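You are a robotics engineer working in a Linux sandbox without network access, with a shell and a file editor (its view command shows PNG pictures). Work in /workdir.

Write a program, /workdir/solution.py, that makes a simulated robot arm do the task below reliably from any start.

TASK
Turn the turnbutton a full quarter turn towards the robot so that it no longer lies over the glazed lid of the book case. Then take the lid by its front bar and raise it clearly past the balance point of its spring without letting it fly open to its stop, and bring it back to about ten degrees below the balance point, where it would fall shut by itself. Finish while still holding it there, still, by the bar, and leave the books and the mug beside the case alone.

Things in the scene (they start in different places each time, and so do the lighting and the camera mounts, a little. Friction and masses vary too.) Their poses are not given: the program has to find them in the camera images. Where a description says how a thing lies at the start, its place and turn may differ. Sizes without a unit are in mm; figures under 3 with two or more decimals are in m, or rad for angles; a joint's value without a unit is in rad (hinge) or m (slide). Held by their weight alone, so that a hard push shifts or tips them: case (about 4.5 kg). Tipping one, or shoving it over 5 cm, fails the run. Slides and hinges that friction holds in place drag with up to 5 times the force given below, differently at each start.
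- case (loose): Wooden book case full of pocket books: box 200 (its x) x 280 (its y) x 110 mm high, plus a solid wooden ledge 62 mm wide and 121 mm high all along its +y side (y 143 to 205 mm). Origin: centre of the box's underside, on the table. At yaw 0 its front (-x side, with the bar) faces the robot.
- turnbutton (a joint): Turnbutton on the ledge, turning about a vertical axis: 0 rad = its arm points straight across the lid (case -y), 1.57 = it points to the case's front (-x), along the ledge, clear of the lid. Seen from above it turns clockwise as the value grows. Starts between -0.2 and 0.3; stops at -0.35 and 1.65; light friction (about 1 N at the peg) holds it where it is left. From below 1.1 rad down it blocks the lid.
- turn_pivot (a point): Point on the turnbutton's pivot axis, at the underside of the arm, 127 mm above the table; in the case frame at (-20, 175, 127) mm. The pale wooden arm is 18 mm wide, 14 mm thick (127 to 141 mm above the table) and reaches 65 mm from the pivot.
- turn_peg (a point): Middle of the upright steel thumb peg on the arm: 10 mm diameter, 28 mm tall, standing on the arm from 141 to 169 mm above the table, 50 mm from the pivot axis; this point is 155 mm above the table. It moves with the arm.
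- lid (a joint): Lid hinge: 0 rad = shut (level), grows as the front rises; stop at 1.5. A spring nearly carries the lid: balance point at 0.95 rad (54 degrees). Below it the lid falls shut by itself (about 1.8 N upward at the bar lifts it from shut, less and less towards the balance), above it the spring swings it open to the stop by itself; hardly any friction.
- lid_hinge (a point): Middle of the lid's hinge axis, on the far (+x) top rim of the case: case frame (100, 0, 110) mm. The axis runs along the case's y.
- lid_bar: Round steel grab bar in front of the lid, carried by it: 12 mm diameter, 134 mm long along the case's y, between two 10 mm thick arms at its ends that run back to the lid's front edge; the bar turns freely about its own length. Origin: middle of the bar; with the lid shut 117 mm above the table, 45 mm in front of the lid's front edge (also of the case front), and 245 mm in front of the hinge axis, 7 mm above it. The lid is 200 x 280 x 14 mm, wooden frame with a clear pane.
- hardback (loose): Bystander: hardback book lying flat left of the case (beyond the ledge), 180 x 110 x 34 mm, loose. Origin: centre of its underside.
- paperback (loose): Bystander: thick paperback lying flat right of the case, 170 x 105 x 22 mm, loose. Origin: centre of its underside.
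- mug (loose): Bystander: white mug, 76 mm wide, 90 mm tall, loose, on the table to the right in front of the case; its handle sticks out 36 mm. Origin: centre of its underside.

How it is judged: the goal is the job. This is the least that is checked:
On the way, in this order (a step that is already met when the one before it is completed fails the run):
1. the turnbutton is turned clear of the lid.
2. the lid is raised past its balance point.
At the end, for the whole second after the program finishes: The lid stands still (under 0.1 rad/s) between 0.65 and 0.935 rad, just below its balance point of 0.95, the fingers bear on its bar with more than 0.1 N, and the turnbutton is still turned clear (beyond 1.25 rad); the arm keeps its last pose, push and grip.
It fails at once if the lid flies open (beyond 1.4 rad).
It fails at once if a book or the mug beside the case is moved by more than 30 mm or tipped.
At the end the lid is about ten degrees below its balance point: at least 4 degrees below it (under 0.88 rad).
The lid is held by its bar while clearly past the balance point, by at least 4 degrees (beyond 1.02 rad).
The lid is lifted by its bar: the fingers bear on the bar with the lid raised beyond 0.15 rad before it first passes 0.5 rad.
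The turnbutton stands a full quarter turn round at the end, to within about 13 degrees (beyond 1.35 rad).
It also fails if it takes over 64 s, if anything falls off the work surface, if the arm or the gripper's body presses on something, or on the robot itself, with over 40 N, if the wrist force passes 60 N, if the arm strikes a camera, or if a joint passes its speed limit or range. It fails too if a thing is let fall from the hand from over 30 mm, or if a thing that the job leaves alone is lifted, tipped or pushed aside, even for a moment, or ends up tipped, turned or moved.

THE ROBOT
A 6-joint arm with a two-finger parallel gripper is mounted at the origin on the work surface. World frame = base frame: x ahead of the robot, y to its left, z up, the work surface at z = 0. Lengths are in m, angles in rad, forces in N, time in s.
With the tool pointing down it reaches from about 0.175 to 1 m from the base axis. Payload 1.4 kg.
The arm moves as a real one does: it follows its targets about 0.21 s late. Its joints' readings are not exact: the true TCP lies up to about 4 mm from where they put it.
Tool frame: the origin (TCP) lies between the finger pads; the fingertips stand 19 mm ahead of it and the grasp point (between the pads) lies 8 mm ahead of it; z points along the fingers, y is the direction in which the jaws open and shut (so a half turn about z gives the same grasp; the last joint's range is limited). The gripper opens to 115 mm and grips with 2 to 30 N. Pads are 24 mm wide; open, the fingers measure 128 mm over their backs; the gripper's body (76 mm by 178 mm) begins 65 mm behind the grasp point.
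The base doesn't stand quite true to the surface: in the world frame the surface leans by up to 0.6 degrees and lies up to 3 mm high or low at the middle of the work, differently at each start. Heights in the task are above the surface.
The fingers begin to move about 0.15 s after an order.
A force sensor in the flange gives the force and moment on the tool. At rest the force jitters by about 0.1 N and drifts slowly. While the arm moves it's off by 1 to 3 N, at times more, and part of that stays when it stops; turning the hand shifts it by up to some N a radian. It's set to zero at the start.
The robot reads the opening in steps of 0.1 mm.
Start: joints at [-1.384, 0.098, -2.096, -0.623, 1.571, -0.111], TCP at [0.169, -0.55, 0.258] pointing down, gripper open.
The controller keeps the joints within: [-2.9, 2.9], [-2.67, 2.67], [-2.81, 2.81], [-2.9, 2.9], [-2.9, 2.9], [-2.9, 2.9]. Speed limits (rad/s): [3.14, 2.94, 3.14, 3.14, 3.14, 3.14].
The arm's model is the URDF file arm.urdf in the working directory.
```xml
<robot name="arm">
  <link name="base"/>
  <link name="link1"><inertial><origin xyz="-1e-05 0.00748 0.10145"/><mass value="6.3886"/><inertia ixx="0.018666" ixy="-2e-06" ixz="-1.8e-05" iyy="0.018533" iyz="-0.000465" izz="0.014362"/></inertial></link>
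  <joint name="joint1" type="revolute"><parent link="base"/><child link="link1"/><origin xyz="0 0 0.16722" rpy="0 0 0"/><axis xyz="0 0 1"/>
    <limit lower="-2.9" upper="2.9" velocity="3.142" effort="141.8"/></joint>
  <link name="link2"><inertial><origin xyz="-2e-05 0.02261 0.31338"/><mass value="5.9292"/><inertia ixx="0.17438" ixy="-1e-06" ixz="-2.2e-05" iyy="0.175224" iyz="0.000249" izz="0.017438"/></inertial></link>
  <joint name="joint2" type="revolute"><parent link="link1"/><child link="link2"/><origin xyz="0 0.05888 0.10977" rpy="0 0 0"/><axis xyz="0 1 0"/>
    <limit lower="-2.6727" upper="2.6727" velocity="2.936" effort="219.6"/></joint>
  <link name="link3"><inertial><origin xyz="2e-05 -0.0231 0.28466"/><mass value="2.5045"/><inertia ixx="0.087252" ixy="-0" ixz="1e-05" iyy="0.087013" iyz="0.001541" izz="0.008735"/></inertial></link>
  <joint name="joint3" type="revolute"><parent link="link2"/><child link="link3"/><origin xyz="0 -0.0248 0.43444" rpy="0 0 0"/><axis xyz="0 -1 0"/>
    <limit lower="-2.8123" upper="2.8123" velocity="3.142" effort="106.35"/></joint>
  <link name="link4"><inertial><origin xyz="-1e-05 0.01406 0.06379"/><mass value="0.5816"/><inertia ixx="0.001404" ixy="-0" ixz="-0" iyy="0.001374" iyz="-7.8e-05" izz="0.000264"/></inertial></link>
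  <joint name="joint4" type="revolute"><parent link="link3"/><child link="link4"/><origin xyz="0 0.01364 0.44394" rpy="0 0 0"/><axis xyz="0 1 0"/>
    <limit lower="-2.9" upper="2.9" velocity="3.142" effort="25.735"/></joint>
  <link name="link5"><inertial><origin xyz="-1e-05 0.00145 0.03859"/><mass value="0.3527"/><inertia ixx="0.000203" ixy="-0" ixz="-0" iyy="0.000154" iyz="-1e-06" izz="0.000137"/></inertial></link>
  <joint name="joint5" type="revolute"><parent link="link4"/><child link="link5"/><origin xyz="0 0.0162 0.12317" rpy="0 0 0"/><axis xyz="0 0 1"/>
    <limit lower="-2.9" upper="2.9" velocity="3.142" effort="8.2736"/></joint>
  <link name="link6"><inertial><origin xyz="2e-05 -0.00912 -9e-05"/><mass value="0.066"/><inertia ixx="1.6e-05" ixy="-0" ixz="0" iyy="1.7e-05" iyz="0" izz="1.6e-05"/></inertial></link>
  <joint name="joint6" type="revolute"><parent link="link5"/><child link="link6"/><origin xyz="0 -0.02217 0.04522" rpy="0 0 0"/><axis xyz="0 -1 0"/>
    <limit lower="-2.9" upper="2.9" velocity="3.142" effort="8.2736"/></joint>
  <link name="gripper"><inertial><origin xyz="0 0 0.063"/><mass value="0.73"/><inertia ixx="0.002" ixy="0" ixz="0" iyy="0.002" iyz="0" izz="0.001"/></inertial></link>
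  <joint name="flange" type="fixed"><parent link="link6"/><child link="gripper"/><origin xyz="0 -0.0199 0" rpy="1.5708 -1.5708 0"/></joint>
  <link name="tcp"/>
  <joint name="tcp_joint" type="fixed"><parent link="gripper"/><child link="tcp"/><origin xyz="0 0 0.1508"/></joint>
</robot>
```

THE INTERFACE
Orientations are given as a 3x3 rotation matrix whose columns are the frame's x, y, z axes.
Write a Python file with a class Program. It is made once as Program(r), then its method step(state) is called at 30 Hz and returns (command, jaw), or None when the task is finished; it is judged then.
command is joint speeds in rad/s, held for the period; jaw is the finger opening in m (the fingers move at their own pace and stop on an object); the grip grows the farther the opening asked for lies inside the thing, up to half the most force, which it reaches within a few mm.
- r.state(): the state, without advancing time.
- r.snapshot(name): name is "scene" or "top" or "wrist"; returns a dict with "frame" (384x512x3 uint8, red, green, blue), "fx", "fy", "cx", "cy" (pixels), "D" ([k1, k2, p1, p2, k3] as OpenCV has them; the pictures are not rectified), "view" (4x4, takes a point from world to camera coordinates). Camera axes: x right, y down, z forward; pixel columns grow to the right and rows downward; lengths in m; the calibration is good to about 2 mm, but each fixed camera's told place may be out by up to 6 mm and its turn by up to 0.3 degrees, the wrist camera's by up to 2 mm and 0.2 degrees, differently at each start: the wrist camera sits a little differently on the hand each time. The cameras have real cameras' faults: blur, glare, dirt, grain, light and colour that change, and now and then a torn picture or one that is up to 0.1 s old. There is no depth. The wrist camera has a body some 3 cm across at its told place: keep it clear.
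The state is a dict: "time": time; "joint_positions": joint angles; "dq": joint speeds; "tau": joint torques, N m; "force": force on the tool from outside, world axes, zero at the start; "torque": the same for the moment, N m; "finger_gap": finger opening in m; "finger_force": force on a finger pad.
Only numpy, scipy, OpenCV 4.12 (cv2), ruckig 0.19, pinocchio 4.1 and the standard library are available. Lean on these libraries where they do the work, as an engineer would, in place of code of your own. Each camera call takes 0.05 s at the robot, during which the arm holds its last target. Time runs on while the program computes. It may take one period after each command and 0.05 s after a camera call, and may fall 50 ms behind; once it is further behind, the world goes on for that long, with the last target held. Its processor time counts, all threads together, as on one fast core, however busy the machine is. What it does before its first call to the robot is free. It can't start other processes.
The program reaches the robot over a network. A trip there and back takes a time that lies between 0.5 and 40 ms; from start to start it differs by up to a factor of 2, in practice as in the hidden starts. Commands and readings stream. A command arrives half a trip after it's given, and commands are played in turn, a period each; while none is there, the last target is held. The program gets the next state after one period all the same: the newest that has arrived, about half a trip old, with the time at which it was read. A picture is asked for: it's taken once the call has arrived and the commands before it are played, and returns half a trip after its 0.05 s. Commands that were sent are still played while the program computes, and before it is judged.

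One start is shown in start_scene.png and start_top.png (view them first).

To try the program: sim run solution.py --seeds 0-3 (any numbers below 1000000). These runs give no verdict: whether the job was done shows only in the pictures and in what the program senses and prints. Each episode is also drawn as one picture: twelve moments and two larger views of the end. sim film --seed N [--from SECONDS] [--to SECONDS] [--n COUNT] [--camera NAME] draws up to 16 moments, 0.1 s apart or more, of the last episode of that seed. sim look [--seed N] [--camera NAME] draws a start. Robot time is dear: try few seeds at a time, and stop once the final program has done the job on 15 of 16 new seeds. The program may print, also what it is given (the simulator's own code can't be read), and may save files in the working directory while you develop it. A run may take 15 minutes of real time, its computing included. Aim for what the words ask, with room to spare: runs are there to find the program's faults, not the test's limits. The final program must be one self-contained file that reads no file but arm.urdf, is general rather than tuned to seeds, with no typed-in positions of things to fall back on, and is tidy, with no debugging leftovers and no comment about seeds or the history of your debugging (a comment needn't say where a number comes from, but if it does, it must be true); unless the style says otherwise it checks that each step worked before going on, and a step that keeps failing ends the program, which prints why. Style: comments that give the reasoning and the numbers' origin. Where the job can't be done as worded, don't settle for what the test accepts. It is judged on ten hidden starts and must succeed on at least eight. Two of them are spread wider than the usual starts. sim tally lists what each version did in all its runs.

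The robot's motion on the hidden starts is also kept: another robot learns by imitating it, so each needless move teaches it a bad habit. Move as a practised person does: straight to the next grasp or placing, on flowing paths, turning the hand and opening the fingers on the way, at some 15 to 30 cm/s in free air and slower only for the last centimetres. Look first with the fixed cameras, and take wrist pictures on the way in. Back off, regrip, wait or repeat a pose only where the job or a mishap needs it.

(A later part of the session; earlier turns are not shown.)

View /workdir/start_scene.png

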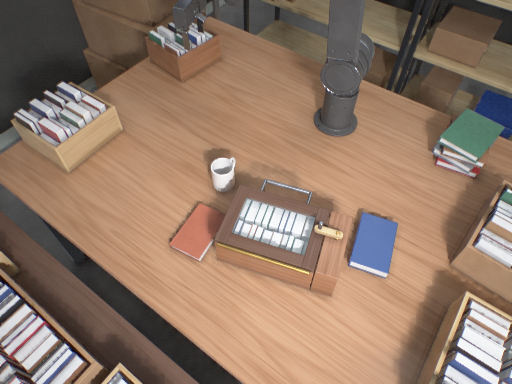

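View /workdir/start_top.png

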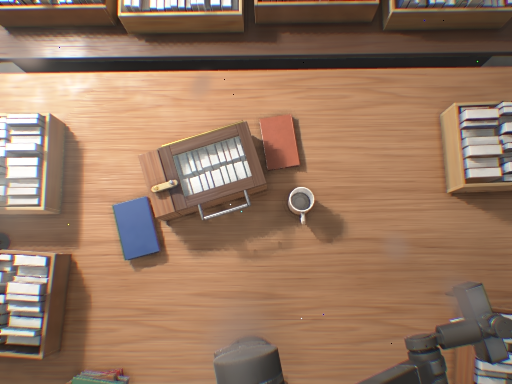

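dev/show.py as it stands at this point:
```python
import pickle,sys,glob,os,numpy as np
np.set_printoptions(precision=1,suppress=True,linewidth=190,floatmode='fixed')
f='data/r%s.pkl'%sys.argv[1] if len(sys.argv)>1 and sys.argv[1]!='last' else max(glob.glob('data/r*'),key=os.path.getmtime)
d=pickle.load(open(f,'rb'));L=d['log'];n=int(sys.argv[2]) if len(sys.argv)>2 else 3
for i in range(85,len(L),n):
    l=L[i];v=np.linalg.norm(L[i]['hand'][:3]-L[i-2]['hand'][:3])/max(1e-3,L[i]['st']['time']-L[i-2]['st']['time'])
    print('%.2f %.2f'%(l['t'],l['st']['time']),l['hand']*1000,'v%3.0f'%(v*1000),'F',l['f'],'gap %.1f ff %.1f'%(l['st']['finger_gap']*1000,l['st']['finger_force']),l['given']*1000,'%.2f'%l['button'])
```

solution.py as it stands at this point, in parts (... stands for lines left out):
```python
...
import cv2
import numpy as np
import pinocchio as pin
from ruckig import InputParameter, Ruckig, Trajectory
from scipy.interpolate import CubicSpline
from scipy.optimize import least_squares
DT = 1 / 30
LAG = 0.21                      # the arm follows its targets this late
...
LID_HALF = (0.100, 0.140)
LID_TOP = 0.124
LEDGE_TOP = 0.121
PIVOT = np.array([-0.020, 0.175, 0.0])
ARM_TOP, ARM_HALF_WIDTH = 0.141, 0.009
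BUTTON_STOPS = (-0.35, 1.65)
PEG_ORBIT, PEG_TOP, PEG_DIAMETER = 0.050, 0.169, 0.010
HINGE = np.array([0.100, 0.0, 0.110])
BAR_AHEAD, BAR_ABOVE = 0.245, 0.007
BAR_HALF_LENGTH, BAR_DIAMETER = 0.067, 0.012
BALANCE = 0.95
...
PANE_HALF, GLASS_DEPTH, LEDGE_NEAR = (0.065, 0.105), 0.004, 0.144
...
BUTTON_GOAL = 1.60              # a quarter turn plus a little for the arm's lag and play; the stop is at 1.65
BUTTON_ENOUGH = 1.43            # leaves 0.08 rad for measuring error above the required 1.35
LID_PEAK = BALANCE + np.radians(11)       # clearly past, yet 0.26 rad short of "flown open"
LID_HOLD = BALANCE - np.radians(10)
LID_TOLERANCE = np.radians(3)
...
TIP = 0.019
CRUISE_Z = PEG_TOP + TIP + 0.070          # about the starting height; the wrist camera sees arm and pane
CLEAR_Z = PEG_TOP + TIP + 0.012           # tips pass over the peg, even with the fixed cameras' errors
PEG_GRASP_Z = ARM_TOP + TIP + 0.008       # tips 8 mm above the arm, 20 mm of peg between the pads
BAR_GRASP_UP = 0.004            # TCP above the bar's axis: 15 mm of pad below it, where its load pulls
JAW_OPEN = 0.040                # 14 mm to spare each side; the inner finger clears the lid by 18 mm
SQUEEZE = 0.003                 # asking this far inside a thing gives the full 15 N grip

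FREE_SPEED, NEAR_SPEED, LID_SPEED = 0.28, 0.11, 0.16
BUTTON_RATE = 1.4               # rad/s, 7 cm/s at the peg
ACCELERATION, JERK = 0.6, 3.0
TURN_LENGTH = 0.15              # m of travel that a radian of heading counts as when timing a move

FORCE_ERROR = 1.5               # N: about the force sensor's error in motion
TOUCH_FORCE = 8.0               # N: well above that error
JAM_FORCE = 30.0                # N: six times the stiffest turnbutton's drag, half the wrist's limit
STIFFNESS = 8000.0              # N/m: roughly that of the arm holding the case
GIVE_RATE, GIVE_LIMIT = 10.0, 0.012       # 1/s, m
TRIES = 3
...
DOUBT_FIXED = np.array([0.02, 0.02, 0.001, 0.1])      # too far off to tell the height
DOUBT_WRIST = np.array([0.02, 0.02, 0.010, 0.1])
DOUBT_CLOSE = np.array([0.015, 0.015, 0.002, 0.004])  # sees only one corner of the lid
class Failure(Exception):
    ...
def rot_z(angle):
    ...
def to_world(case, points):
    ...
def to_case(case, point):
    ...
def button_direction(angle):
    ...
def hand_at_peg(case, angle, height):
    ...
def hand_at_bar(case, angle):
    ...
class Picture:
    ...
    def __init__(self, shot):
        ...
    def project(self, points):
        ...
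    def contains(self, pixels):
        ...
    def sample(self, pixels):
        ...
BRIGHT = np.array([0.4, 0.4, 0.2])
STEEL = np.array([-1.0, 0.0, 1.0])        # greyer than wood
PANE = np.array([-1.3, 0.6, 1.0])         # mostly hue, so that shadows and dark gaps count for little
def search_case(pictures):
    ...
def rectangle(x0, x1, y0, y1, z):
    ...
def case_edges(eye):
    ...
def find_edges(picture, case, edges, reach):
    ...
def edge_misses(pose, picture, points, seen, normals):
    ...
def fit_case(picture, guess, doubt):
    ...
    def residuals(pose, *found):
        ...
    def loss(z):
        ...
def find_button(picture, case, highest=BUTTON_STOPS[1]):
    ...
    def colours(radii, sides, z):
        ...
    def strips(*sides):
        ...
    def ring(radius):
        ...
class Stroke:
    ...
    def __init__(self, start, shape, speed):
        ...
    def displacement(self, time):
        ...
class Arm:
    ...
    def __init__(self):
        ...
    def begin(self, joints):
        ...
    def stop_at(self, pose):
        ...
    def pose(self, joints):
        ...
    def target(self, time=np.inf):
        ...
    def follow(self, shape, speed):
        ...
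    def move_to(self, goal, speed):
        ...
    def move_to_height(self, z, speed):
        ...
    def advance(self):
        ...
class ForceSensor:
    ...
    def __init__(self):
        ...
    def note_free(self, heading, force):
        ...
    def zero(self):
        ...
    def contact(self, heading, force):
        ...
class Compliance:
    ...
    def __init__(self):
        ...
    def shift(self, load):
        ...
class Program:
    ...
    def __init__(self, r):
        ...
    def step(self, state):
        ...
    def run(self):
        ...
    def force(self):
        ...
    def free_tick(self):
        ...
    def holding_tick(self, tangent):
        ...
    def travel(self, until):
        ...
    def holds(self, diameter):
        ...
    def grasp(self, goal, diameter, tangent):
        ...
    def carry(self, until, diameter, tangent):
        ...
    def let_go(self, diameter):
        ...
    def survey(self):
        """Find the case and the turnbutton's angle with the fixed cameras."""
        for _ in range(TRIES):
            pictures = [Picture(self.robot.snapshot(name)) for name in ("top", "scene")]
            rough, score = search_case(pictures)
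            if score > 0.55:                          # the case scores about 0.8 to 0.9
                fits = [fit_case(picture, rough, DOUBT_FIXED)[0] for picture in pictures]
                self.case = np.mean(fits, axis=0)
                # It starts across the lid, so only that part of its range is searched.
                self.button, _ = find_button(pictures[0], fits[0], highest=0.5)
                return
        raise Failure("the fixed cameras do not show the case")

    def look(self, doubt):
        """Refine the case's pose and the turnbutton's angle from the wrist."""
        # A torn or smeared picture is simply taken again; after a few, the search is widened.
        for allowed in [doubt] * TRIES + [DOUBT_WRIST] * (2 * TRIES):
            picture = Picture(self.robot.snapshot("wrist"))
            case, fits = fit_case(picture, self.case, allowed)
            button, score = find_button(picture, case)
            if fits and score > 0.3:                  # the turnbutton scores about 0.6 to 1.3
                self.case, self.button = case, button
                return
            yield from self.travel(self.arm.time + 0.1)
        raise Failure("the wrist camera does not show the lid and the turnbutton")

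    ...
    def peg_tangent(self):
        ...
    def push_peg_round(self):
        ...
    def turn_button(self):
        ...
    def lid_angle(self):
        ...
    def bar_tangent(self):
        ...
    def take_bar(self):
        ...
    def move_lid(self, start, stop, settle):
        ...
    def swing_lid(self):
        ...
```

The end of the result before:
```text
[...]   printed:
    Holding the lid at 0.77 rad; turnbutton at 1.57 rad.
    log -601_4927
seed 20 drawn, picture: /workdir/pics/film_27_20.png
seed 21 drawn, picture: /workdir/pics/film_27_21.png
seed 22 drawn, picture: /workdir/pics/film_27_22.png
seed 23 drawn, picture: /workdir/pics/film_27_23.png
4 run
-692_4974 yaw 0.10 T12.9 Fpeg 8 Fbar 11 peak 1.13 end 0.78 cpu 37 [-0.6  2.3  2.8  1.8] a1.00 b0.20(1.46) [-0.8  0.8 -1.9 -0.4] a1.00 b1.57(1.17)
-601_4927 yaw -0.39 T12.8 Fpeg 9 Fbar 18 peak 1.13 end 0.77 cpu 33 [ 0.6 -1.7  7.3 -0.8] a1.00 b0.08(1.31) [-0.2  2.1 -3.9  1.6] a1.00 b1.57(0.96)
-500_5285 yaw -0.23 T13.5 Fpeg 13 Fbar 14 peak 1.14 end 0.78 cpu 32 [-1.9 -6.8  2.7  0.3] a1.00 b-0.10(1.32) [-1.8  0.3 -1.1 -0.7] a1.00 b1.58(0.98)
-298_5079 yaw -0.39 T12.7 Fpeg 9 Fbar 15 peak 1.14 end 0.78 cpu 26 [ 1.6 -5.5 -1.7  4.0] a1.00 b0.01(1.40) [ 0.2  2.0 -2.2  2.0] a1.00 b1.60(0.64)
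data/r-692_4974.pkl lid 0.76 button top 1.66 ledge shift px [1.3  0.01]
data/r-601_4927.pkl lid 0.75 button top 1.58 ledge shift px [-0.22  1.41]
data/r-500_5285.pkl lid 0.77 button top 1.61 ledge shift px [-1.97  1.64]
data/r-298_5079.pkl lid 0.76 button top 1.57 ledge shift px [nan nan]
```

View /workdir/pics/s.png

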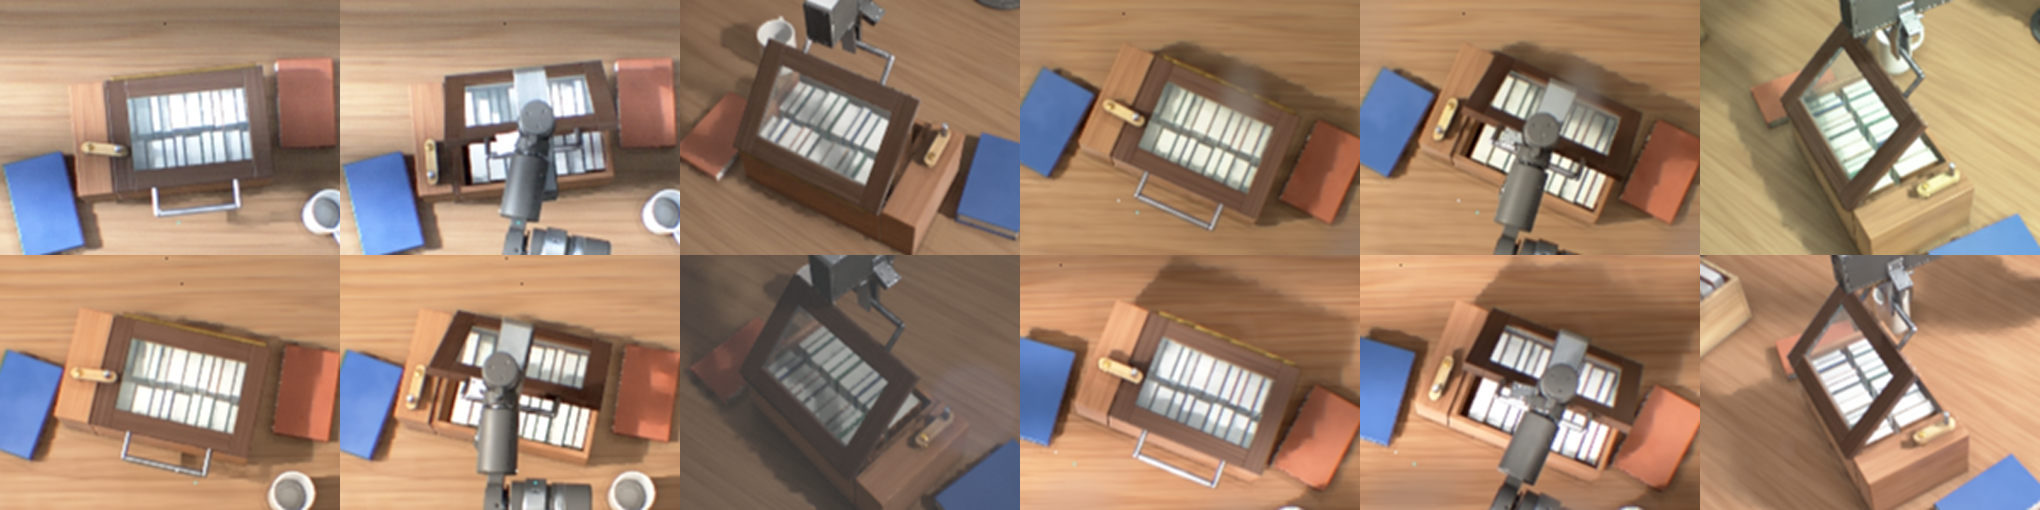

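```bash
cd /workdir; python3 dev/show.py -601_4927 2 | tail -62 | cut -c1-130
```

```text
8.53 8.78 [  441.0   -56.7   130.8 -1964.3] v 71 F [-1.8 -1.1  0.5] gap 40.0 ff 0.0 [-0.1  0.4  1.8] 1.57
8.60 8.84 [  441.0   -56.8   127.9 -1964.3] v 42 F [-2.2 -0.9 -0.1] gap 40.0 ff 0.0 [-0.1  0.4  1.8] 1.57
8.67 8.91 [  441.4   -56.8   126.8 -1964.3] v 18 F [-1.9 -1.3  0.8] gap 36.5 ff 0.0 [-0.1  0.4  1.8] 1.57
8.73 8.97 [  441.8   -57.0   126.6 -1964.3] v  7 F [ 0.4 -0.3  0.4] gap 27.7 ff 0.0 [0.0 0.0 0.0] 1.57
8.80 9.04 [  442.1   -57.0   126.6 -1964.3] v  5 F [0.2 0.2 0.5] gap 17.6 ff 0.0 [0.0 0.0 0.0] 1.57
8.87 9.11 [  442.5   -57.2   126.8 -1964.2] v  7 F [ 0.1 -0.2  1.6] gap 11.6 ff 15.0 [0.0 0.0 0.0] 1.57
8.93 9.18 [  442.4   -57.2   126.7 -1964.2] v  3 F [ 1.0 -0.6  0.9] gap 11.6 ff 15.0 [0.0 0.0 0.0] 1.57
9.00 9.24 [  442.4   -57.2   126.5 -1964.2] v  2 F [ 0.5 -0.8  2.3] gap 11.6 ff 15.0 [0.0 0.0 0.0] 1.57
9.07 9.31 [  442.4   -57.2   126.4 -1964.2] v  1 F [ 0.8 -0.6  3.0] gap 11.6 ff 15.0 [0.0 0.0 0.0] 1.57
9.13 9.38 [  442.4   -57.2   126.4 -1964.2] v  0 F [ 2.2 -0.8  2.4] gap 11.6 ff 15.0 [ 0.0 -0.0 -0.0] 1.57
9.20 9.44 [  442.4   -57.2   127.0 -1964.2] v  9 F [ 8.8 -3.1 -2.5] gap 11.6 ff 15.0 [ 0.5 -0.2 -0.0] 1.57
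9.27 9.51 [  442.4   -57.2   129.2 -1964.2] v 33 F [ 8.3 -3.1 -2.4] gap 11.6 ff 15.0 [ 0.8 -0.3 -0.0] 1.57
9.33 9.57 [  442.6   -57.2   133.3 -1964.3] v 62 F [ 7.9 -2.0 -3.0] gap 11.6 ff 15.0 [ 1.0 -0.3 -0.0] 1.57
9.40 9.64 [  443.0   -57.4   139.3 -1964.1] v 91 F [ 6.1 -1.8 -3.9] gap 11.6 ff 15.0 [ 1.1 -0.3 -0.0] 1.57
9.47 9.71 [  443.6   -57.6   147.1 -1964.0] v116 F [ 3.0 -0.3 -2.7] gap 11.6 ff 15.0 [ 1.1 -0.3 -0.0] 1.57
9.53 9.78 [  444.7   -58.0   155.9 -1963.9] v134 F [ 2.1  0.7 -2.0] gap 11.6 ff 15.0 [ 1.0 -0.3 -0.0] 1.57
9.60 9.84 [  446.1   -58.6   165.4 -1963.7] v144 F [-0.5  1.0 -1.9] gap 11.6 ff 15.0 [ 0.9 -0.2 -0.0] 1.57
9.67 9.91 [  448.0   -59.3   175.1 -1963.6] v149 F [-3.9  1.8 -0.6] gap 11.6 ff 15.0 [ 0.8 -0.2 -0.0] 1.57
9.73 9.97 [  450.3   -60.2   184.9 -1963.5] v151 F [-6.2  3.0 -0.8] gap 11.6 ff 15.0 [ 0.5 -0.1  0.1] 1.57
9.80 10.04 [  452.9   -61.3   194.6 -1963.4] v152 F [-7.5  2.2  0.0] gap 11.6 ff 15.0 [ 0.3 -0.0  0.1] 1.57
9.87 10.11 [  456.0   -62.5   204.2 -1963.3] v153 F [-8.2  3.2  1.3] gap 11.6 ff 15.0 [0.0 0.1 0.2] 1.57
9.93 10.18 [  459.4   -63.9   213.8 -1963.2] v154 F [-10.2   3.7   3.5] gap 11.6 ff 15.0 [-0.3  0.2  0.4] 1.57
10.00 10.24 [  463.3   -65.5   223.4 -1963.1] v156 F [-12.2   4.9   5.0] gap 11.6 ff 15.0 [-0.8  0.4  0.6] 1.57
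10.07 10.31 [  467.6   -67.2   232.9 -1963.1] v159 F [-15.0   4.6   5.9] gap 11.6 ff 15.0 [-1.2  0.5  0.9] 1.57
10.13 10.38 [  472.3   -69.2   242.4 -1963.0] v163 F [-16.0   5.7   6.3] gap 11.6 ff 15.0 [-1.7  0.7  1.2] 1.57
10.20 10.44 [  477.6   -71.3   252.0 -1963.0] v168 F [-14.5   6.4   7.1] gap 11.6 ff 15.0 [-2.1  0.9  1.5] 1.57
10.27 10.51 [  483.4   -73.7   261.6 -1963.1] v172 F [-10.9   3.8   6.9] gap 11.6 ff 15.0 [-2.3  0.9  1.7] 1.57
10.33 10.57 [  489.7   -76.3   271.1 -1963.2] v174 F [-1.2  1.5 -0.1] gap 11.6 ff 15.0 [-2.0  0.8  1.5] 1.57
10.40 10.64 [  496.4   -79.1   280.4 -1963.4] v178 F [ 8.3 -0.2 -9.0] gap 11.6 ff 15.0 [-1.3  0.7  1.0] 1.57
10.47 10.71 [  503.1   -81.8   288.4 -1963.5] v162 F [ 4.9 -0.3 -5.2] gap 11.6 ff 15.0 [-1.1  0.6  0.8] 1.57
10.53 10.78 [  509.9   -84.6   295.7 -1963.5] v156 F [-5.1  3.3  2.9] gap 11.6 ff 15.0 [-1.4  0.7  1.1] 1.57
10.60 10.84 [  517.5   -87.7   303.4 -1963.4] v168 F [-7.4  2.6  6.5] gap 11.6 ff 15.0 [-1.8  0.9  1.5] 1.57
10.67 10.91 [  525.4   -91.0   310.9 -1963.4] v172 F [-4.8  1.3  3.9] gap 11.6 ff 15.0 [-1.9  0.9  1.6] 1.57
10.73 10.97 [  533.3   -94.2   317.6 -1963.5] v162 F [-2.8  1.0  3.1] gap 11.6 ff 15.0 [-1.9  0.9  1.6] 1.57
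10.80 11.04 [  541.2   -97.5   323.8 -1963.5] v158 F [-3.0  2.0  3.7] gap 11.6 ff 15.0 [-1.9  0.9  1.7] 1.57
10.87 11.11 [  549.2  -100.8   329.5 -1963.5] v156 F [-2.2  1.1  2.2] gap 11.6 ff 15.0 [-1.9  0.9  1.7] 1.57
10.93 11.18 [  557.0  -104.0   334.5 -1963.5] v147 F [-1.0  1.3  3.8] gap 11.6 ff 15.0 [-1.9  1.0  1.8] 1.57
11.00 11.24 [  563.9  -106.9   338.6 -1963.6] v128 F [-1.4  2.0  4.2] gap 11.6 ff 15.0 [-1.9  1.0  1.9] 1.57
11.07 11.31 [  569.4  -109.1   341.6 -1963.7] v100 F [-1.1  1.8  4.6] gap 11.6 ff 15.0 [-2.0  1.1  2.0] 1.57
11.13 11.38 [  573.2  -110.7   343.6 -1963.7] v 68 F [-1.2  2.7  4.8] gap 11.6 ff 15.0 [-2.0  1.1  2.1] 1.57
11.20 11.44 [  575.3  -111.6   344.6 -1963.7] v 37 F [-0.3  2.7  4.9] gap 11.6 ff 15.0 [-2.0  1.2  2.2] 1.57
11.27 11.51 [  576.2  -111.9   345.1 -1963.7] v 16 F [0.1 2.3 4.7] gap 11.6 ff 15.0 [-2.0  1.3  2.3] 1.57
11.33 11.57 [  576.4  -112.0   345.2 -1963.7] v  4 F [0.3 2.0 3.7] gap 11.6 ff 15.0 [-2.0  1.3  2.3] 1.57
11.40 11.64 [  576.3  -112.0   345.1 -1963.7] v  2 F [0.4 2.5 4.9] gap 11.6 ff 15.0 [-2.1  1.4  2.4] 1.57
11.47 11.71 [  575.3  -111.6   344.7 -1963.7] v 17 F [0.9 4.1 5.3] gap 11.6 ff 15.0 [-2.1  1.5  2.6] 1.57
11.53 11.78 [  572.6  -110.6   343.3 -1964.1] v 48 F [1.7 4.8 5.8] gap 11.6 ff 15.0 [-2.1  1.7  2.7] 1.57
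11.60 11.84 [  567.7  -108.5   340.8 -1964.4] v 88 F [2.7 4.5 4.7] gap 11.6 ff 15.0 [-2.0  1.9  2.7] 1.57
11.67 11.91 [  561.1  -105.8   337.0 -1964.5] v122 F [2.0 3.9 3.0] gap 11.6 ff 15.0 [-2.0  1.9  2.7] 1.57
11.73 11.97 [  553.5  -102.6   332.3 -1964.5] v143 F [1.9 3.4 1.1] gap 11.6 ff 15.0 [-2.0  2.0  2.7] 1.57
11.80 12.04 [  545.4   -99.3   326.9 -1964.6] v153 F [ 2.7  4.0 -1.7] gap 11.6 ff 15.0 [-1.9  2.0  2.6] 1.57
11.87 12.11 [  537.4   -96.0   321.0 -1964.6] v158 F [ 3.5  3.2 -2.5] gap 11.6 ff 15.0 [-1.8  2.1  2.5] 1.57
11.93 12.18 [  529.7   -92.8   314.8 -1964.7] v156 F [ 4.2  2.5 -5.9] gap 11.6 ff 15.0 [-1.6  2.1  2.3] 1.57
12.00 12.24 [  522.7   -89.9   308.7 -1964.7] v146 F [ 5.8  1.6 -6.7] gap 11.6 ff 15.0 [-1.4  2.1  2.1] 1.57
12.07 12.31 [  516.9   -87.6   303.3 -1964.8] v124 F [ 8.4  0.7 -7.8] gap 11.6 ff 15.0 [-1.1  2.1  1.8] 1.57
12.13 12.38 [  512.8   -85.8   299.1 -1964.8] v 92 F [ 7.8  0.7 -8.5] gap 11.6 ff 15.0 [-0.8  2.1  1.5] 1.57
12.20 12.44 [  510.3   -84.8   296.4 -1964.9] v 58 F [ 7.3 -0.0 -6.3] gap 11.6 ff 15.0 [-0.6  2.1  1.3] 1.57
12.27 12.51 [  509.0   -84.3   295.0 -1965.0] v 29 F [ 3.8  1.4 -3.4] gap 11.6 ff 15.0 [-0.6  2.1  1.4] 1.57
12.33 12.57 [  508.8   -84.1   294.7 -1965.1] v  7 F [ 2.2  1.0 -2.2] gap 11.6 ff 15.0 [-0.7  2.2  1.5] 1.57
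12.40 12.64 [  509.1   -84.2   295.1 -1965.2] v  8 F [ 2.1 -1.0 -1.5] gap 11.6 ff 15.0 [-0.7  2.1  1.5] 1.57
12.47 12.71 [  509.3   -84.3   295.3 -1965.2] v  5 F [ 1.0 -1.5 -1.4] gap 11.6 ff 15.0 [-0.7  2.1  1.5] 1.57
12.53 12.78 [  509.4   -84.3   295.4 -1965.3] v  2 F [ 0.8 -2.4 -2.1] gap 11.6 ff 15.0 [-0.7  2.0  1.5] 1.57
12.57 12.84 [  509.5   -84.3   295.5 -1965.2] v  2 F [ 0.9 -2.8 -2.6] gap 11.6 ff 15.0 [-0.7  2.0  1.4] 1.57
```

```bash
cd /workdir; sed -i 's/^FREE_SPEED, NEAR_SPEED, LID_SPEED = 0.28, 0.11, 0.16/FREE_SPEED, NEAR_SPEED = 0.28, 0.11\nLID_SPEED = 0.13                # slow enough to give way to the play in the joints as they reverse/; s/scores about 0.6 to 1.3/scores about 0.6 to 1.5/; s/if score > 0.55: /if score > 0.45: /' solution.py; awk 'length>115{print FILENAME":"FNR": "length}' solution.py; sed -n '1,75p;395,600p' solution.py; sim run solution.py --seeds 1000-1007
```

```text
"""Turn a book case's turnbutton clear, raise the lid past its balance point and hold it just below.

The fixed cameras find the case.  A wrist picture on the way down to the peg refines its pose, and
another on the way up checks the turnbutton and fixes the bar's place.  The hand points down
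throughout.  It pinches the peg with the jaws along the turnbutton's arm and turns with it, which
leaves the jaws square to the lid's bar.  The bar spins freely in its arms, so the hand need not
tilt with the lid.  On both arcs the hand gives way sideways, so that small errors in the path do
not shove the loose case.

A hand pose is (x, y, z, heading) of the TCP; a case pose is (x, y, z, yaw) of the case's origin.
"""
import cv2
import numpy as np
import pinocchio as pin
from ruckig import InputParameter, Ruckig, Trajectory
from scipy.interpolate import CubicSpline
from scipy.optimize import least_squares

DT = 1 / 30
LAG = 0.21                      # the arm follows its targets this late

# The case in its own frame, from the task's description.
LID_HALF = (0.100, 0.140)
LID_TOP = 0.124
LEDGE_TOP = 0.121
PIVOT = np.array([-0.020, 0.175, 0.0])
ARM_TOP, ARM_HALF_WIDTH = 0.141, 0.009
BUTTON_STOPS = (-0.35, 1.65)
PEG_ORBIT, PEG_TOP, PEG_DIAMETER = 0.050, 0.169, 0.010
HINGE = np.array([0.100, 0.0, 0.110])
BAR_AHEAD, BAR_ABOVE = 0.245, 0.007
BAR_HALF_LENGTH, BAR_DIAMETER = 0.067, 0.012
BALANCE = 0.95
# Measured in wrist pictures: the lid's frame is 35 mm wide, the glass lies 4 mm below its top,
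# and the ledge's lit top begins 1 mm beyond its side.
PANE_HALF, GLASS_DEPTH, LEDGE_NEAR = (0.065, 0.105), 0.004, 0.144

# What the job asks for.
BUTTON_GOAL = 1.60              # a quarter turn plus a little for the arm's lag and play; the stop is at 1.65
BUTTON_ENOUGH = 1.43            # leaves 0.08 rad for measuring error above the required 1.35
LID_PEAK = BALANCE + np.radians(11)       # clearly past, yet 0.26 rad short of "flown open"
LID_HOLD = BALANCE - np.radians(10)
LID_TOLERANCE = np.radians(3)

# TCP heights above the case's underside; the fingertips stand 19 mm beyond the TCP.
TIP = 0.019
CRUISE_Z = PEG_TOP + TIP + 0.070          # about the starting height; the wrist camera sees arm and pane
CLEAR_Z = PEG_TOP + TIP + 0.012           # tips pass over the peg, even with the fixed cameras' errors
PEG_GRASP_Z = ARM_TOP + TIP + 0.008       # tips 8 mm above the arm, 20 mm of peg between the pads
BAR_GRASP_UP = 0.004            # TCP above the bar's axis: 15 mm of pad below it, where its load pulls
JAW_OPEN = 0.040                # 14 mm to spare each side; the inner finger clears the lid by 18 mm
SQUEEZE = 0.003                 # asking this far inside a thing gives the full 15 N grip

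FREE_SPEED, NEAR_SPEED = 0.28, 0.11
LID_SPEED = 0.13                # slow enough to give way to the play in the joints as they reverse
BUTTON_RATE = 1.4               # rad/s, 7 cm/s at the peg
ACCELERATION, JERK = 0.6, 3.0
TURN_LENGTH = 0.15              # m of travel that a radian of heading counts as when timing a move

FORCE_ERROR = 1.5               # N: about the force sensor's error in motion
TOUCH_FORCE = 8.0               # N: well above that error
JAM_FORCE = 30.0                # N: six times the stiffest turnbutton's drag, half the wrist's limit
STIFFNESS = 8000.0              # N/m: roughly that of the arm holding the case
GIVE_RATE, GIVE_LIMIT = 10.0, 0.012       # 1/s, m
TRIES = 3

# How far a fit may move the case's (x, y, z, yaw) from the estimate before it.
DOUBT_FIXED = np.array([0.02, 0.02, 0.001, 0.1])      # too far off to tell the height
DOUBT_WRIST = np.array([0.02, 0.02, 0.010, 0.1])
DOUBT_CLOSE = np.array([0.015, 0.015, 0.002, 0.004])  # sees only one corner of the lid


class Failure(Exception):
    """A step that cannot be completed; the message says why."""



class Compliance:
    """Shifts the hand's target by what it takes to relieve a load.

    The part of the shift that the lagging arm has yet to carry out is allowed for; otherwise a
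    stiff contact would ring.
    """

    def __init__(self):
        self.ordered, self.done = np.zeros(3), np.zeros(3)

    def shift(self, load):
        excess = load * (1 - FORCE_ERROR / max(np.linalg.norm(load), FORCE_ERROR))
        self.done += (self.ordered - self.done) * DT / LAG
        step = GIVE_RATE * DT * (excess / STIFFNESS - (self.ordered - self.done))
        if np.linalg.norm(self.ordered + step) > GIVE_LIMIT:
            return np.zeros(3)
        self.ordered += step
        return step


# --------------------------------------------------------------------------------------- the job

class Program:
    """The job is one generator, which yields a command each period."""

    def __init__(self, r):
        cv2.setNumThreads(1)
        self.robot = r
        self.arm = Arm()
        self.sensor = ForceSensor()
        self.compliance = Compliance()
        self.jaw = JAW_OPEN
        self.state = self.hand = self.case = self.button = None
        self.job = self.run()

    def step(self, state):
        self.state = state
        self.hand = self.arm.pose(state["joint_positions"])
        try:
            return next(self.job, None)
        except Failure as failure:
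            print(f"Stopped: {failure}.")
            return None

    def run(self):
        self.arm.begin(self.state["joint_positions"])
        self.survey()
        yield from self.turn_button()
        yield from self.take_bar()
        yield from self.swing_lid()

    # Moving and gripping.

    def force(self):
        return self.sensor.contact(self.hand[3], self.state["force"])

    def free_tick(self):
        self.sensor.note_free(self.hand[3], self.state["force"])
        return self.arm.advance(), self.jaw

    def holding_tick(self, tangent):
        """One period with a thing in hand, giving way to any load across its path."""
        force = self.force()
        self.arm.base[:3] += self.compliance.shift(force - (force @ tangent) * tangent)
        return self.arm.advance(), self.jaw

    def travel(self, until):
        while self.arm.time < until:
            yield self.free_tick()

    def holds(self, diameter):
        return abs(self.state["finger_gap"] - diameter) < 0.003 and self.state["finger_force"] > 1.0

    def grasp(self, goal, diameter, tangent):
        """Lower the open fingers round a thing and close them; True once they hold it."""
        self.sensor.zero()
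        end = self.arm.move_to(goal, NEAR_SPEED)
        # The fingers need 0.35 s to get there, so they meet the thing just after the lagging arm settles.
        while self.arm.time < end + 0.15:
            if self.force()[2] > TOUCH_FORCE:         # landed on something
                self.arm.stop_at(self.hand)
                return False
            if self.arm.time > end - 0.1:
                self.jaw = diameter - SQUEEZE
            yield self.free_tick()
        self.sensor.zero()
        self.compliance = Compliance()
        firm = 0
        while firm < 2 and self.arm.time < end + 1.0:
            yield self.holding_tick(tangent())
            firm = firm + 1 if self.holds(diameter) else 0
        return firm >= 2

    def carry(self, until, diameter, tangent):
        """Run the strokes with a thing in hand; stops, and returns False, if it jams or is lost."""
        while self.arm.time < until:
            if np.linalg.norm(self.force()) > JAM_FORCE or self.state["finger_gap"] < diameter - 0.0025:
                self.arm.stop_at(self.hand)
                yield self.arm.advance(), self.jaw
                return False
            yield self.holding_tick(tangent())
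        return True

    def let_go(self, diameter):
        """Open the fingers and, once they are off the thing, start rising; returns the rise's end."""
        self.jaw = JAW_OPEN
        deadline = self.arm.time + 1.0
        while self.state["finger_gap"] < diameter + 0.002:
            if self.arm.time > deadline:
                raise Failure("the fingers do not open")
            yield self.arm.advance(), self.jaw
        return self.arm.move_to_height(self.case[2] + CLEAR_Z, FREE_SPEED)

    # Looking.

    def survey(self):
        """Find the case and the turnbutton's angle with the fixed cameras."""
        for _ in range(TRIES):
            pictures = [Picture(self.robot.snapshot(name)) for name in ("top", "scene")]
            rough, score = search_case(pictures)
            if score > 0.45:                          # the case scores about 0.8 to 0.9
                fits = [fit_case(picture, rough, DOUBT_FIXED)[0] for picture in pictures]
                self.case = np.mean(fits, axis=0)
                # It starts across the lid, so only that part of its range is searched.
                self.button, _ = find_button(pictures[0], fits[0], highest=0.5)
                return
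        raise Failure("the fixed cameras do not show the case")

    def look(self, doubt):
        """Refine the case's pose and the turnbutton's angle from the wrist."""
        # A torn or smeared picture is simply taken again; after a few, the search is widened.
        for allowed in [doubt] * TRIES + [DOUBT_WRIST] * (2 * TRIES):
            picture = Picture(self.robot.snapshot("wrist"))
            case, fits = fit_case(picture, self.case, allowed)
            button, score = find_button(picture, case)
            if fits and score > 0.3:                  # the turnbutton scores about 0.6 to 1.5
                self.case, self.button = case, button
                return
            yield from self.travel(self.arm.time + 0.1)
        raise Failure("the wrist camera does not show the lid and the turnbutton")

    # The steps.

    def peg_tangent(self):
        return rot_z(self.hand[3])[:, 0]              # square to the jaws, which lie along the arm

    def push_peg_round(self):
        turn = BUTTON_GOAL - self.button
        end = self.arm.follow(lambda s: hand_at_peg(self.case, self.button + s * turn, PEG_GRASP_Z),
                              BUTTON_RATE * TURN_LENGTH)
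        # The fingers answer 0.15 s late, so they open when the lagging arm has all but arrived.
        yield from self.carry(end + 0.08, PEG_DIAMETER, self.peg_tangent)

    def turn_button(self):
        for _ in range(TRIES):
            # Curve down towards the peg; the picture is taken once the sideways motion has died
            # away, and the last stroke takes over as the one to the clear height slows.
            end = self.arm.move_to(hand_at_peg(self.case, self.button, CRUISE_Z), FREE_SPEED)
            yield from self.travel(end - 0.35)
            self.arm.move_to_height(self.case[2] + CLEAR_Z, NEAR_SPEED)
            yield from self.travel(end + LAG)
            yield from self.look(DOUBT_WRIST)
            goal = hand_at_peg(self.case, self.button, PEG_GRASP_Z)
            if (yield from self.grasp(goal, PEG_DIAMETER, self.peg_tangent)):
                yield from self.push_peg_round()
            risen = yield from self.let_go(PEG_DIAMETER)
            yield from self.travel(self.arm.time + 0.2)       # fingers out of the way, arm hardly moving yet
            yield from self.look(DOUBT_CLOSE)
            if self.button > BUTTON_ENOUGH:
                return
            yield from self.travel(risen)
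        raise Failure(f"the turnbutton stays at {self.button:.2f} rad")

    def lid_angle(self):
        """The lid's angle, from where the hand holding its bar is."""
        x, _, z = to_case(self.case, self.hand[:3]) - HINGE - [0, 0, BAR_GRASP_UP]
        return np.arctan2(z, -x) - np.arctan2(BAR_ABOVE, BAR_AHEAD)

    def bar_tangent(self):
        angle = self.lid_angle()
        return rot_z(self.case[3]) @ [np.sin(angle), 0.0, np.cos(angle)]

    def take_bar(self):
        for _ in range(TRIES):
            # The way to the bar leads out through the jaws' open side, so it can begin during the rise.
            goal = hand_at_bar(self.case, 0.0)
            end = self.arm.move_to(np.r_[goal[:2], self.case[2] + CLEAR_Z, goal[3]], FREE_SPEED)
            yield from self.travel(end - 0.55)        # the tips need 0.7 s to come down to the bar's top
            if (yield from self.grasp(goal, BAR_DIAMETER, self.bar_tangent)):
                return
            yield from self.travel((yield from self.let_go(BAR_DIAMETER)) + 2 * LAG)
            case, fits = fit_case(Picture(self.robot.snapshot("wrist")), self.case, DOUBT_CLOSE)
            if fits:
                self.case = case
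        raise Failure("the fingers do not find the bar")

    def move_lid(self, start, stop, settle):
        end = self.arm.follow(lambda s: hand_at_bar(self.case, start + s * (stop - start)), LID_SPEED)
        if not (yield from self.carry(end + settle, BAR_DIAMETER, self.bar_tangent)):
            raise Failure(f"the lid jammed or the bar slipped out at {self.lid_angle():.2f} rad")

    def swing_lid(self):
        yield from self.move_lid(0.0, LID_PEAK, 0.0)
        # The arm is still catching up here, so the lid goes a little higher yet.
seed 1000: ran (14.67 s, 0.07 s of it while the program computed)
  peaks (forces smoothed over 0.04 s; joint_speed as a share of its limit): {'wrist_N': 10.4, 'joint_speed': 0.47}
  printed:
    Holding the lid at 0.78 rad; turnbutton at 1.63 rad.
seed 1001: ran (14.54 s, 0.07 s of it while the program computed)
  peaks (forces smoothed over 0.04 s; joint_speed as a share of its limit): {'wrist_N': 9.88, 'joint_speed': 0.46}
  printed:
    Holding the lid at 0.78 rad; turnbutton at 1.58 rad.
seed 1002: ran (15.0 s, 0.05 s of it while the program computed)
  peaks (forces smoothed over 0.04 s; joint_speed as a share of its limit): {'wrist_N': 7.61, 'joint_speed': 0.48}
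  printed:
    Holding the lid at 0.78 rad; turnbutton at 1.61 rad.
seed 1003: ran (14.44 s, 0.06 s of it while the program computed)
  peaks (forces smoothed over 0.04 s; joint_speed as a share of its limit): {'wrist_N': 8.22, 'joint_speed': 0.46}
  printed:
    Holding the lid at 0.78 rad; turnbutton at 1.58 rad.
seed 1004: ran (14.0 s, 0.06 s of it while the program computed)
  peaks (forces smoothed over 0.04 s; joint_speed as a share of its limit): {'wrist_N': 10.2, 'joint_speed': 0.47}
  printed:
    Holding the lid at 0.77 rad; turnbutton at 1.55 rad.
seed 1005: ran (14.54 s, 0.06 s of it while the program computed)
  peaks (forces smoothed over 0.04 s; joint_speed as a share of its limit): {'wrist_N': 12.13, 'joint_speed': 0.47}
  printed:
    Holding the lid at 0.78 rad; turnbutton at 1.58 rad.
seed 1006: ran (14.87 s, 0.06 s of it while the program computed)
  peaks (forces smoothed over 0.04 s; joint_speed as a share of its limit): {'wrist_N': 11.8, 'joint_speed': 0.47}
  printed:
    Holding the lid at 0.78 rad; turnbutton at 1.60 rad.
seed 1007: ran (15.07 s, 0.06 s of it while the program computed)
  peaks (forces smoothed over 0.04 s; joint_speed as a share of its limit): {'wrist_N': 11.82, 'joint_speed': 0.47}
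  printed:
    Holding the lid at 0.78 rad; turnbutton at 1.60 rad.
seed 1000 drawn, picture: /workdir/pics/film_35_1000.png
seed 1001 drawn, picture: /workdir/pics/film_35_1001.png
seed 1002 drawn, picture: /workdir/pics/film_35_1002.png
seed 1003 drawn, picture: /workdir/pics/film_35_1003.png
seed 1004 drawn, picture: /workdir/pics/film_35_1004.png
seed 1005 drawn, picture: /workdir/pics/film_35_1005.png
seed 1006 drawn, picture: /workdir/pics/film_35_1006.png
seed 1007 drawn, picture: /workdir/pics/film_35_1007.png
8 run
```

```bash
cd /workdir; sim run solution.py --seeds 1008-1015 | grep -v drawn; sim tally | tail -12
python3 - <<'E'
import cv2,glob,numpy as np
T=[]
for s in range(1000,1016):
    im=cv2.imread(glob.glob(f'/workdir/pics/film_*_{s}.png')[0])[675:]
    t=np.hstack([cv2.resize(im[:,100:420],(213,300)),im[50:350,740:1040]]);cv2.putText(t,str(s),(5,20),0,.6,(0,255,255),2);T.append(t)
cv2.imwrite('/workdir/pics/end.png',np.vstack([np.hstack(T[i:i+4]) for i in range(0,16,4)]))
E
sim film --seed 1012 --from 3.2 --to 13.5 --n 16
```

View /workdir/pics/end.png

```text
seed 1008: ran (14.75 s, 0.07 s of it while the program computed)
  peaks (forces smoothed over 0.04 s; joint_speed as a share of its limit): {'wrist_N': 9.05, 'joint_speed': 0.48}
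  printed:
    Holding the lid at 0.78 rad; turnbutton at 1.58 rad.
seed 1009: ran (14.48 s, 0.1 s of it while the program computed)
  peaks (forces smoothed over 0.04 s; joint_speed as a share of its limit): {'wrist_N': 8.56, 'joint_speed': 0.48}
  printed:
    Holding the lid at 0.78 rad; turnbutton at 1.58 rad.
seed 1010: ran (14.67 s, 0.06 s of it while the program computed)
  peaks (forces smoothed over 0.04 s; joint_speed as a share of its limit): {'wrist_N': 10.02, 'joint_speed': 0.46}
  printed:
    Holding the lid at 0.78 rad; turnbutton at 1.57 rad.
seed 1011: ran (14.79 s, 0.08 s of it while the program computed)
  peaks (forces smoothed over 0.04 s; joint_speed as a share of its limit): {'wrist_N': 8.68, 'joint_speed': 0.47}
  printed:
    Holding the lid at 0.78 rad; turnbutton at 1.57 rad.
seed 1012: ran (15.07 s, 0.06 s of it while the program computed)
  peaks (forces smoothed over 0.04 s; joint_speed as a share of its limit): {'wrist_N': 10.66, 'joint_speed': 0.48}
  printed:
    Holding the lid at 0.78 rad; turnbutton at 1.60 rad.
seed 1013: ran (14.4 s, 0.08 s of it while the program computed)
  peaks (forces smoothed over 0.04 s; joint_speed as a share of its limit): {'wrist_N': 8.95, 'joint_speed': 0.46}
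  printed:
    Holding the lid at 0.78 rad; turnbutton at 1.60 rad.
seed 1014: ran (14.96 s, 0.05 s of it while the program computed)
  peaks (forces smoothed over 0.04 s; joint_speed as a share of its limit): {'wrist_N': 9.92, 'joint_speed': 0.47}
  printed:
    Holding the lid at 0.78 rad; turnbutton at 1.63 rad.
seed 1015: ran (14.45 s, 0.07 s of it while the program computed)
  peaks (forces smoothed over 0.04 s; joint_speed as a share of its limit): {'wrist_N': 14.82, 'joint_speed': 0.48}
  printed:
    Holding the lid at 0.78 rad; turnbutton at 1.57 rad.
8 run
version 1, dev/grab.py: 1 runs, on seeds 0; peak wrist force 0 N, highest fall 0 mm, largest shift of a thing to be left alone 0 mm
version 2, dev/grab.py: 11 runs, on seeds 1-11; peak wrist force 0 N, highest fall 0 mm, largest shift of a thing to be left alone 0 mm
version 3, dev/probe.py: 4 runs, on seeds 0,5,9,11; peak wrist force 1 N, highest fall 0 mm, largest shift of a thing to be left alone 0 mm
version 4, dev/logged.py: 1 runs, on seeds 0; peak wrist force 16 N, highest fall 0 mm, largest shift of a thing to be left alone 0 mm
version 5, dev/logged.py: 4 runs, on seeds 1-3,9; peak wrist force 12 N, highest fall 0 mm, largest shift of a thing to be left alone 0 mm
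version 6, dev/fault1.py: 1 runs, on seeds 11; peak wrist force 14 N, highest fall 0 mm, largest shift of a thing to be left alone 0 mm
version 7, dev/fault2.py: 1 runs, on seeds 8; peak wrist force 12 N, highest fall 0 mm, largest shift of a thing to be left alone 0 mm
version 8, dev/logged.py: 4 runs, on seeds 20-23; peak wrist force 18 N, highest fall 0 mm, largest shift of a thing to be left alone 0 mm
version 9, solution.py as it stands: 16 runs, on seeds 1000-1015; peak wrist force 15 N, highest fall 0 mm, largest shift of a thing to be left alone 0 mm
picture: /workdir/pics/part_0_1012.png
```

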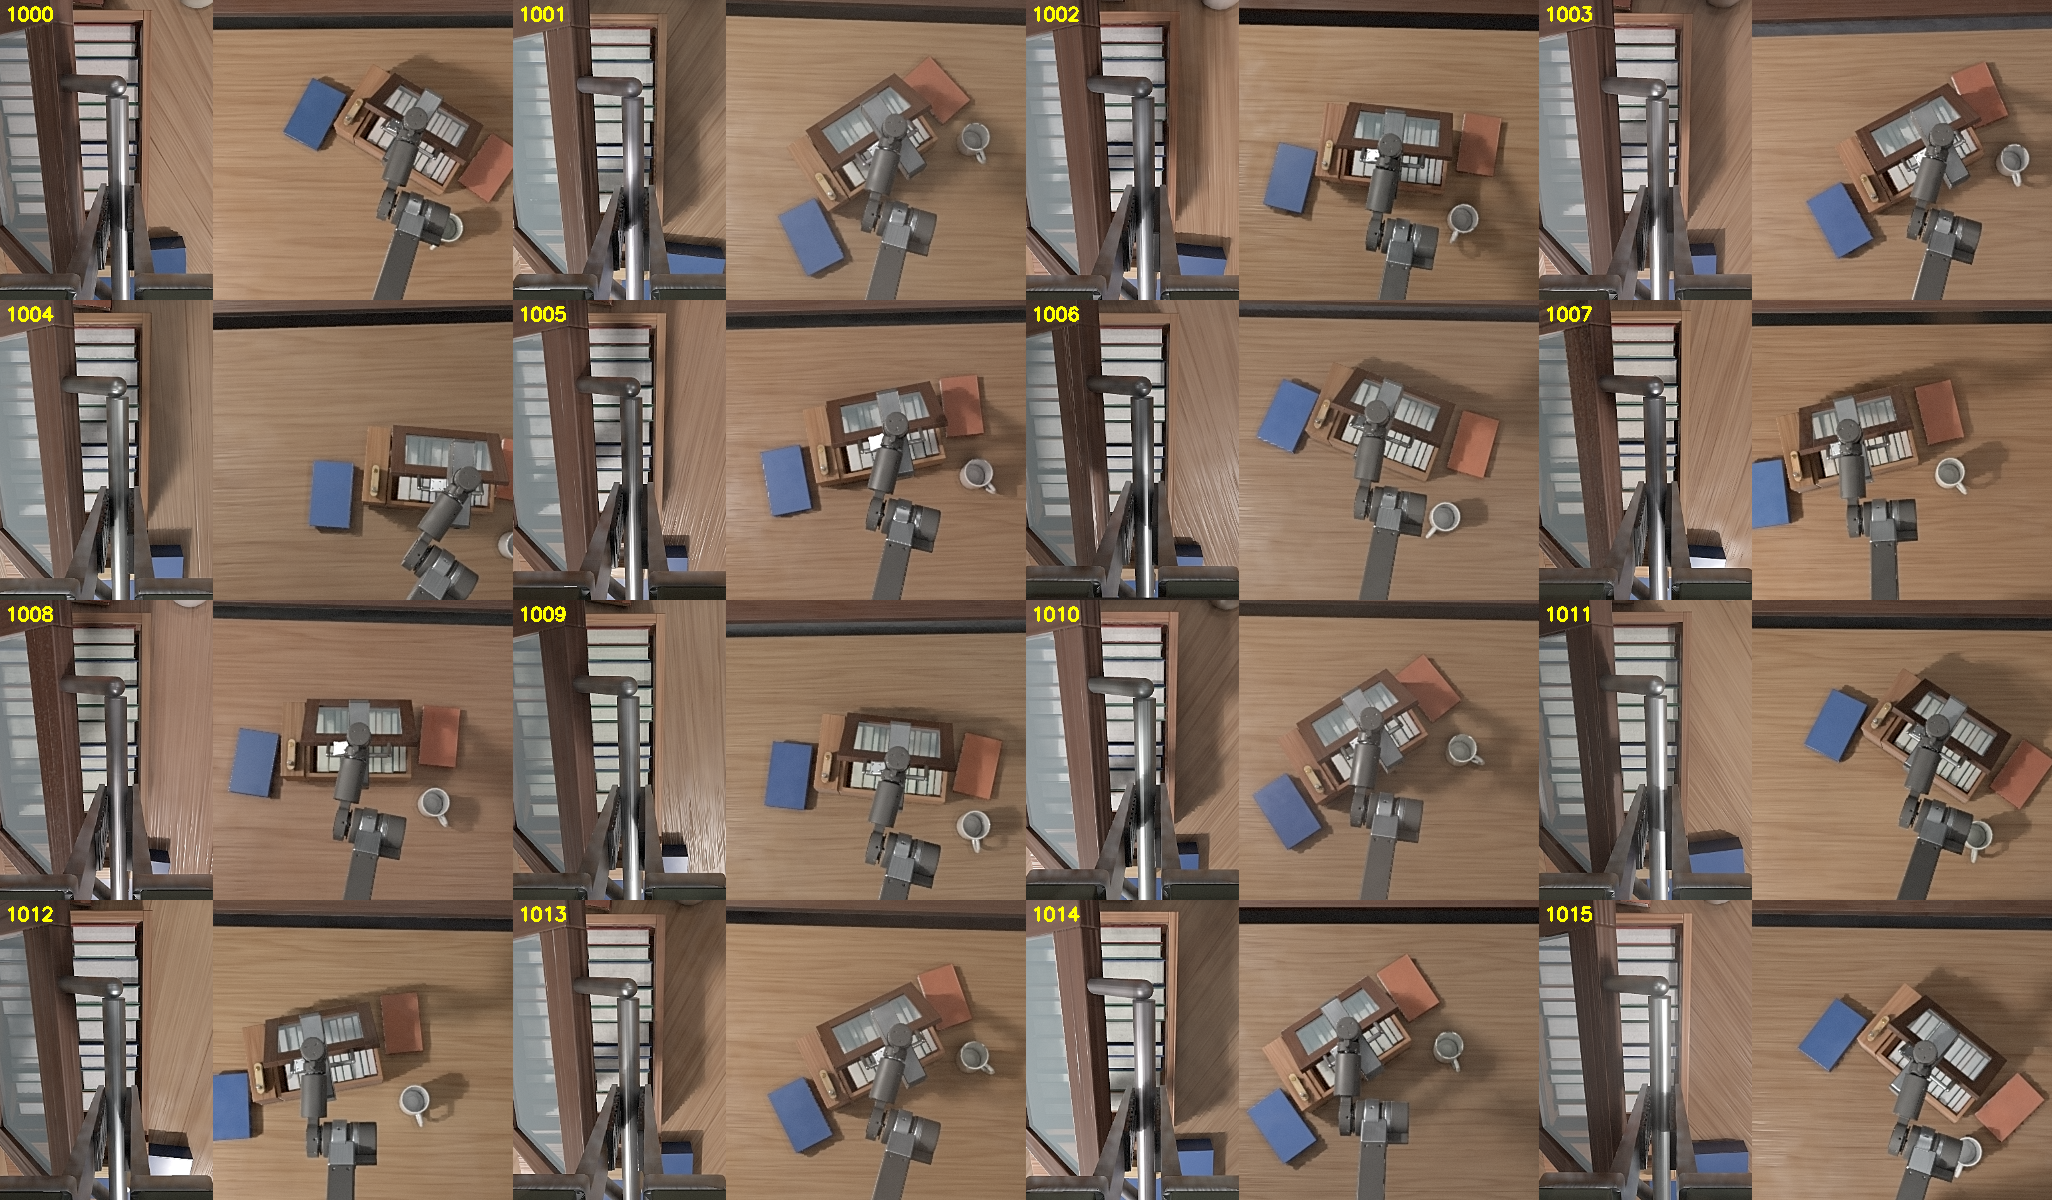

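View /workdir/pics/part_0_1012.png

```bash
cd /workdir; rm -rf data __pycache__ dev; ls; tail -9 solution.py
```

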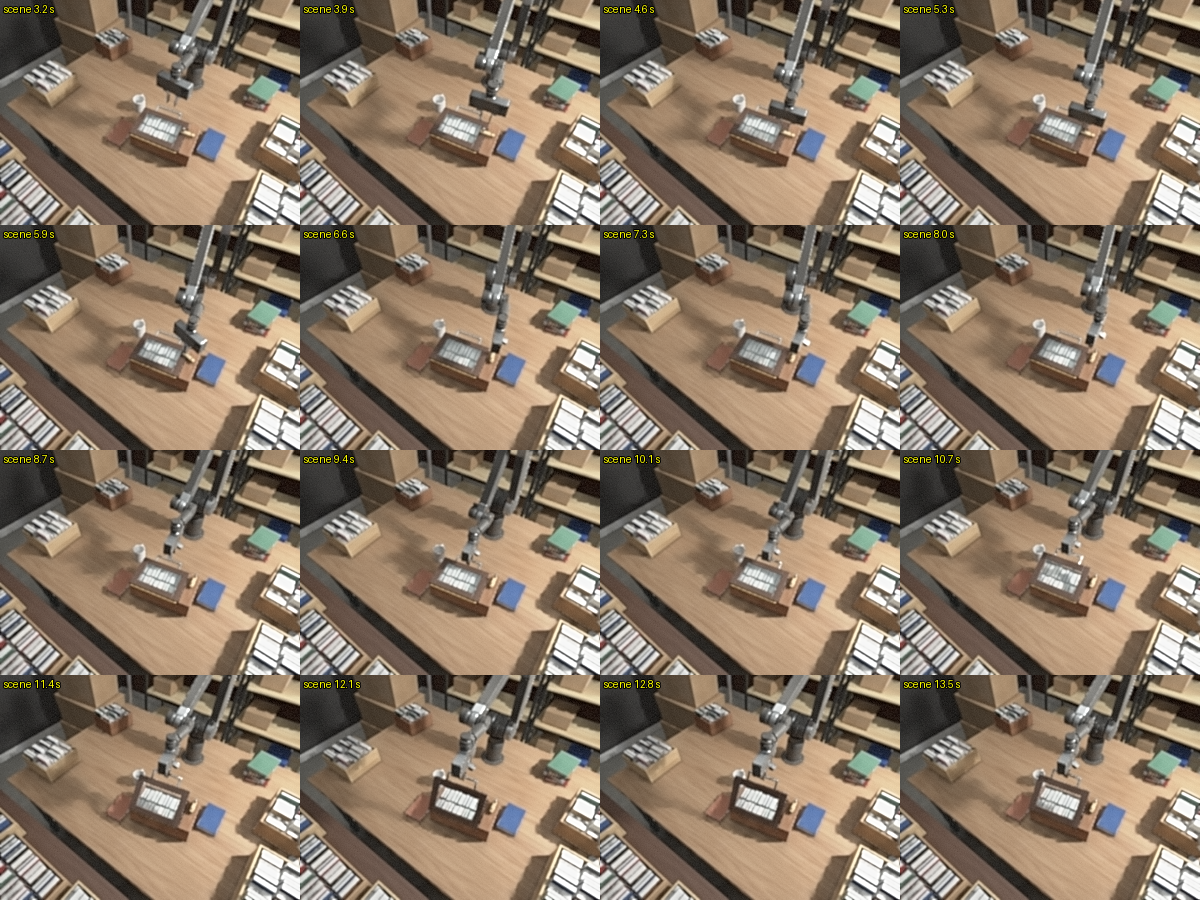

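```text
arm.urdf
pics
solution.py
start_scene.png
start_top.png
    def swing_lid(self):
        yield from self.move_lid(0.0, LID_PEAK, 0.0)
        # The arm is still catching up here, so the lid goes a little higher yet.
        if self.lid_angle() < LID_PEAK - 2 * LID_TOLERANCE:
            raise Failure(f"the lid rose only to {self.lid_angle():.2f} rad")
        yield from self.move_lid(LID_PEAK, LID_HOLD, 2 * LAG)
        if abs(self.lid_angle() - LID_HOLD) > LID_TOLERANCE or not self.holds(BAR_DIAMETER):
            raise Failure(f"the lid is not held where it should be, at {self.lid_angle():.2f} rad")
        print(f"Holding the lid at {self.lid_angle():.2f} rad; turnbutton at {self.button:.2f} rad.")
```

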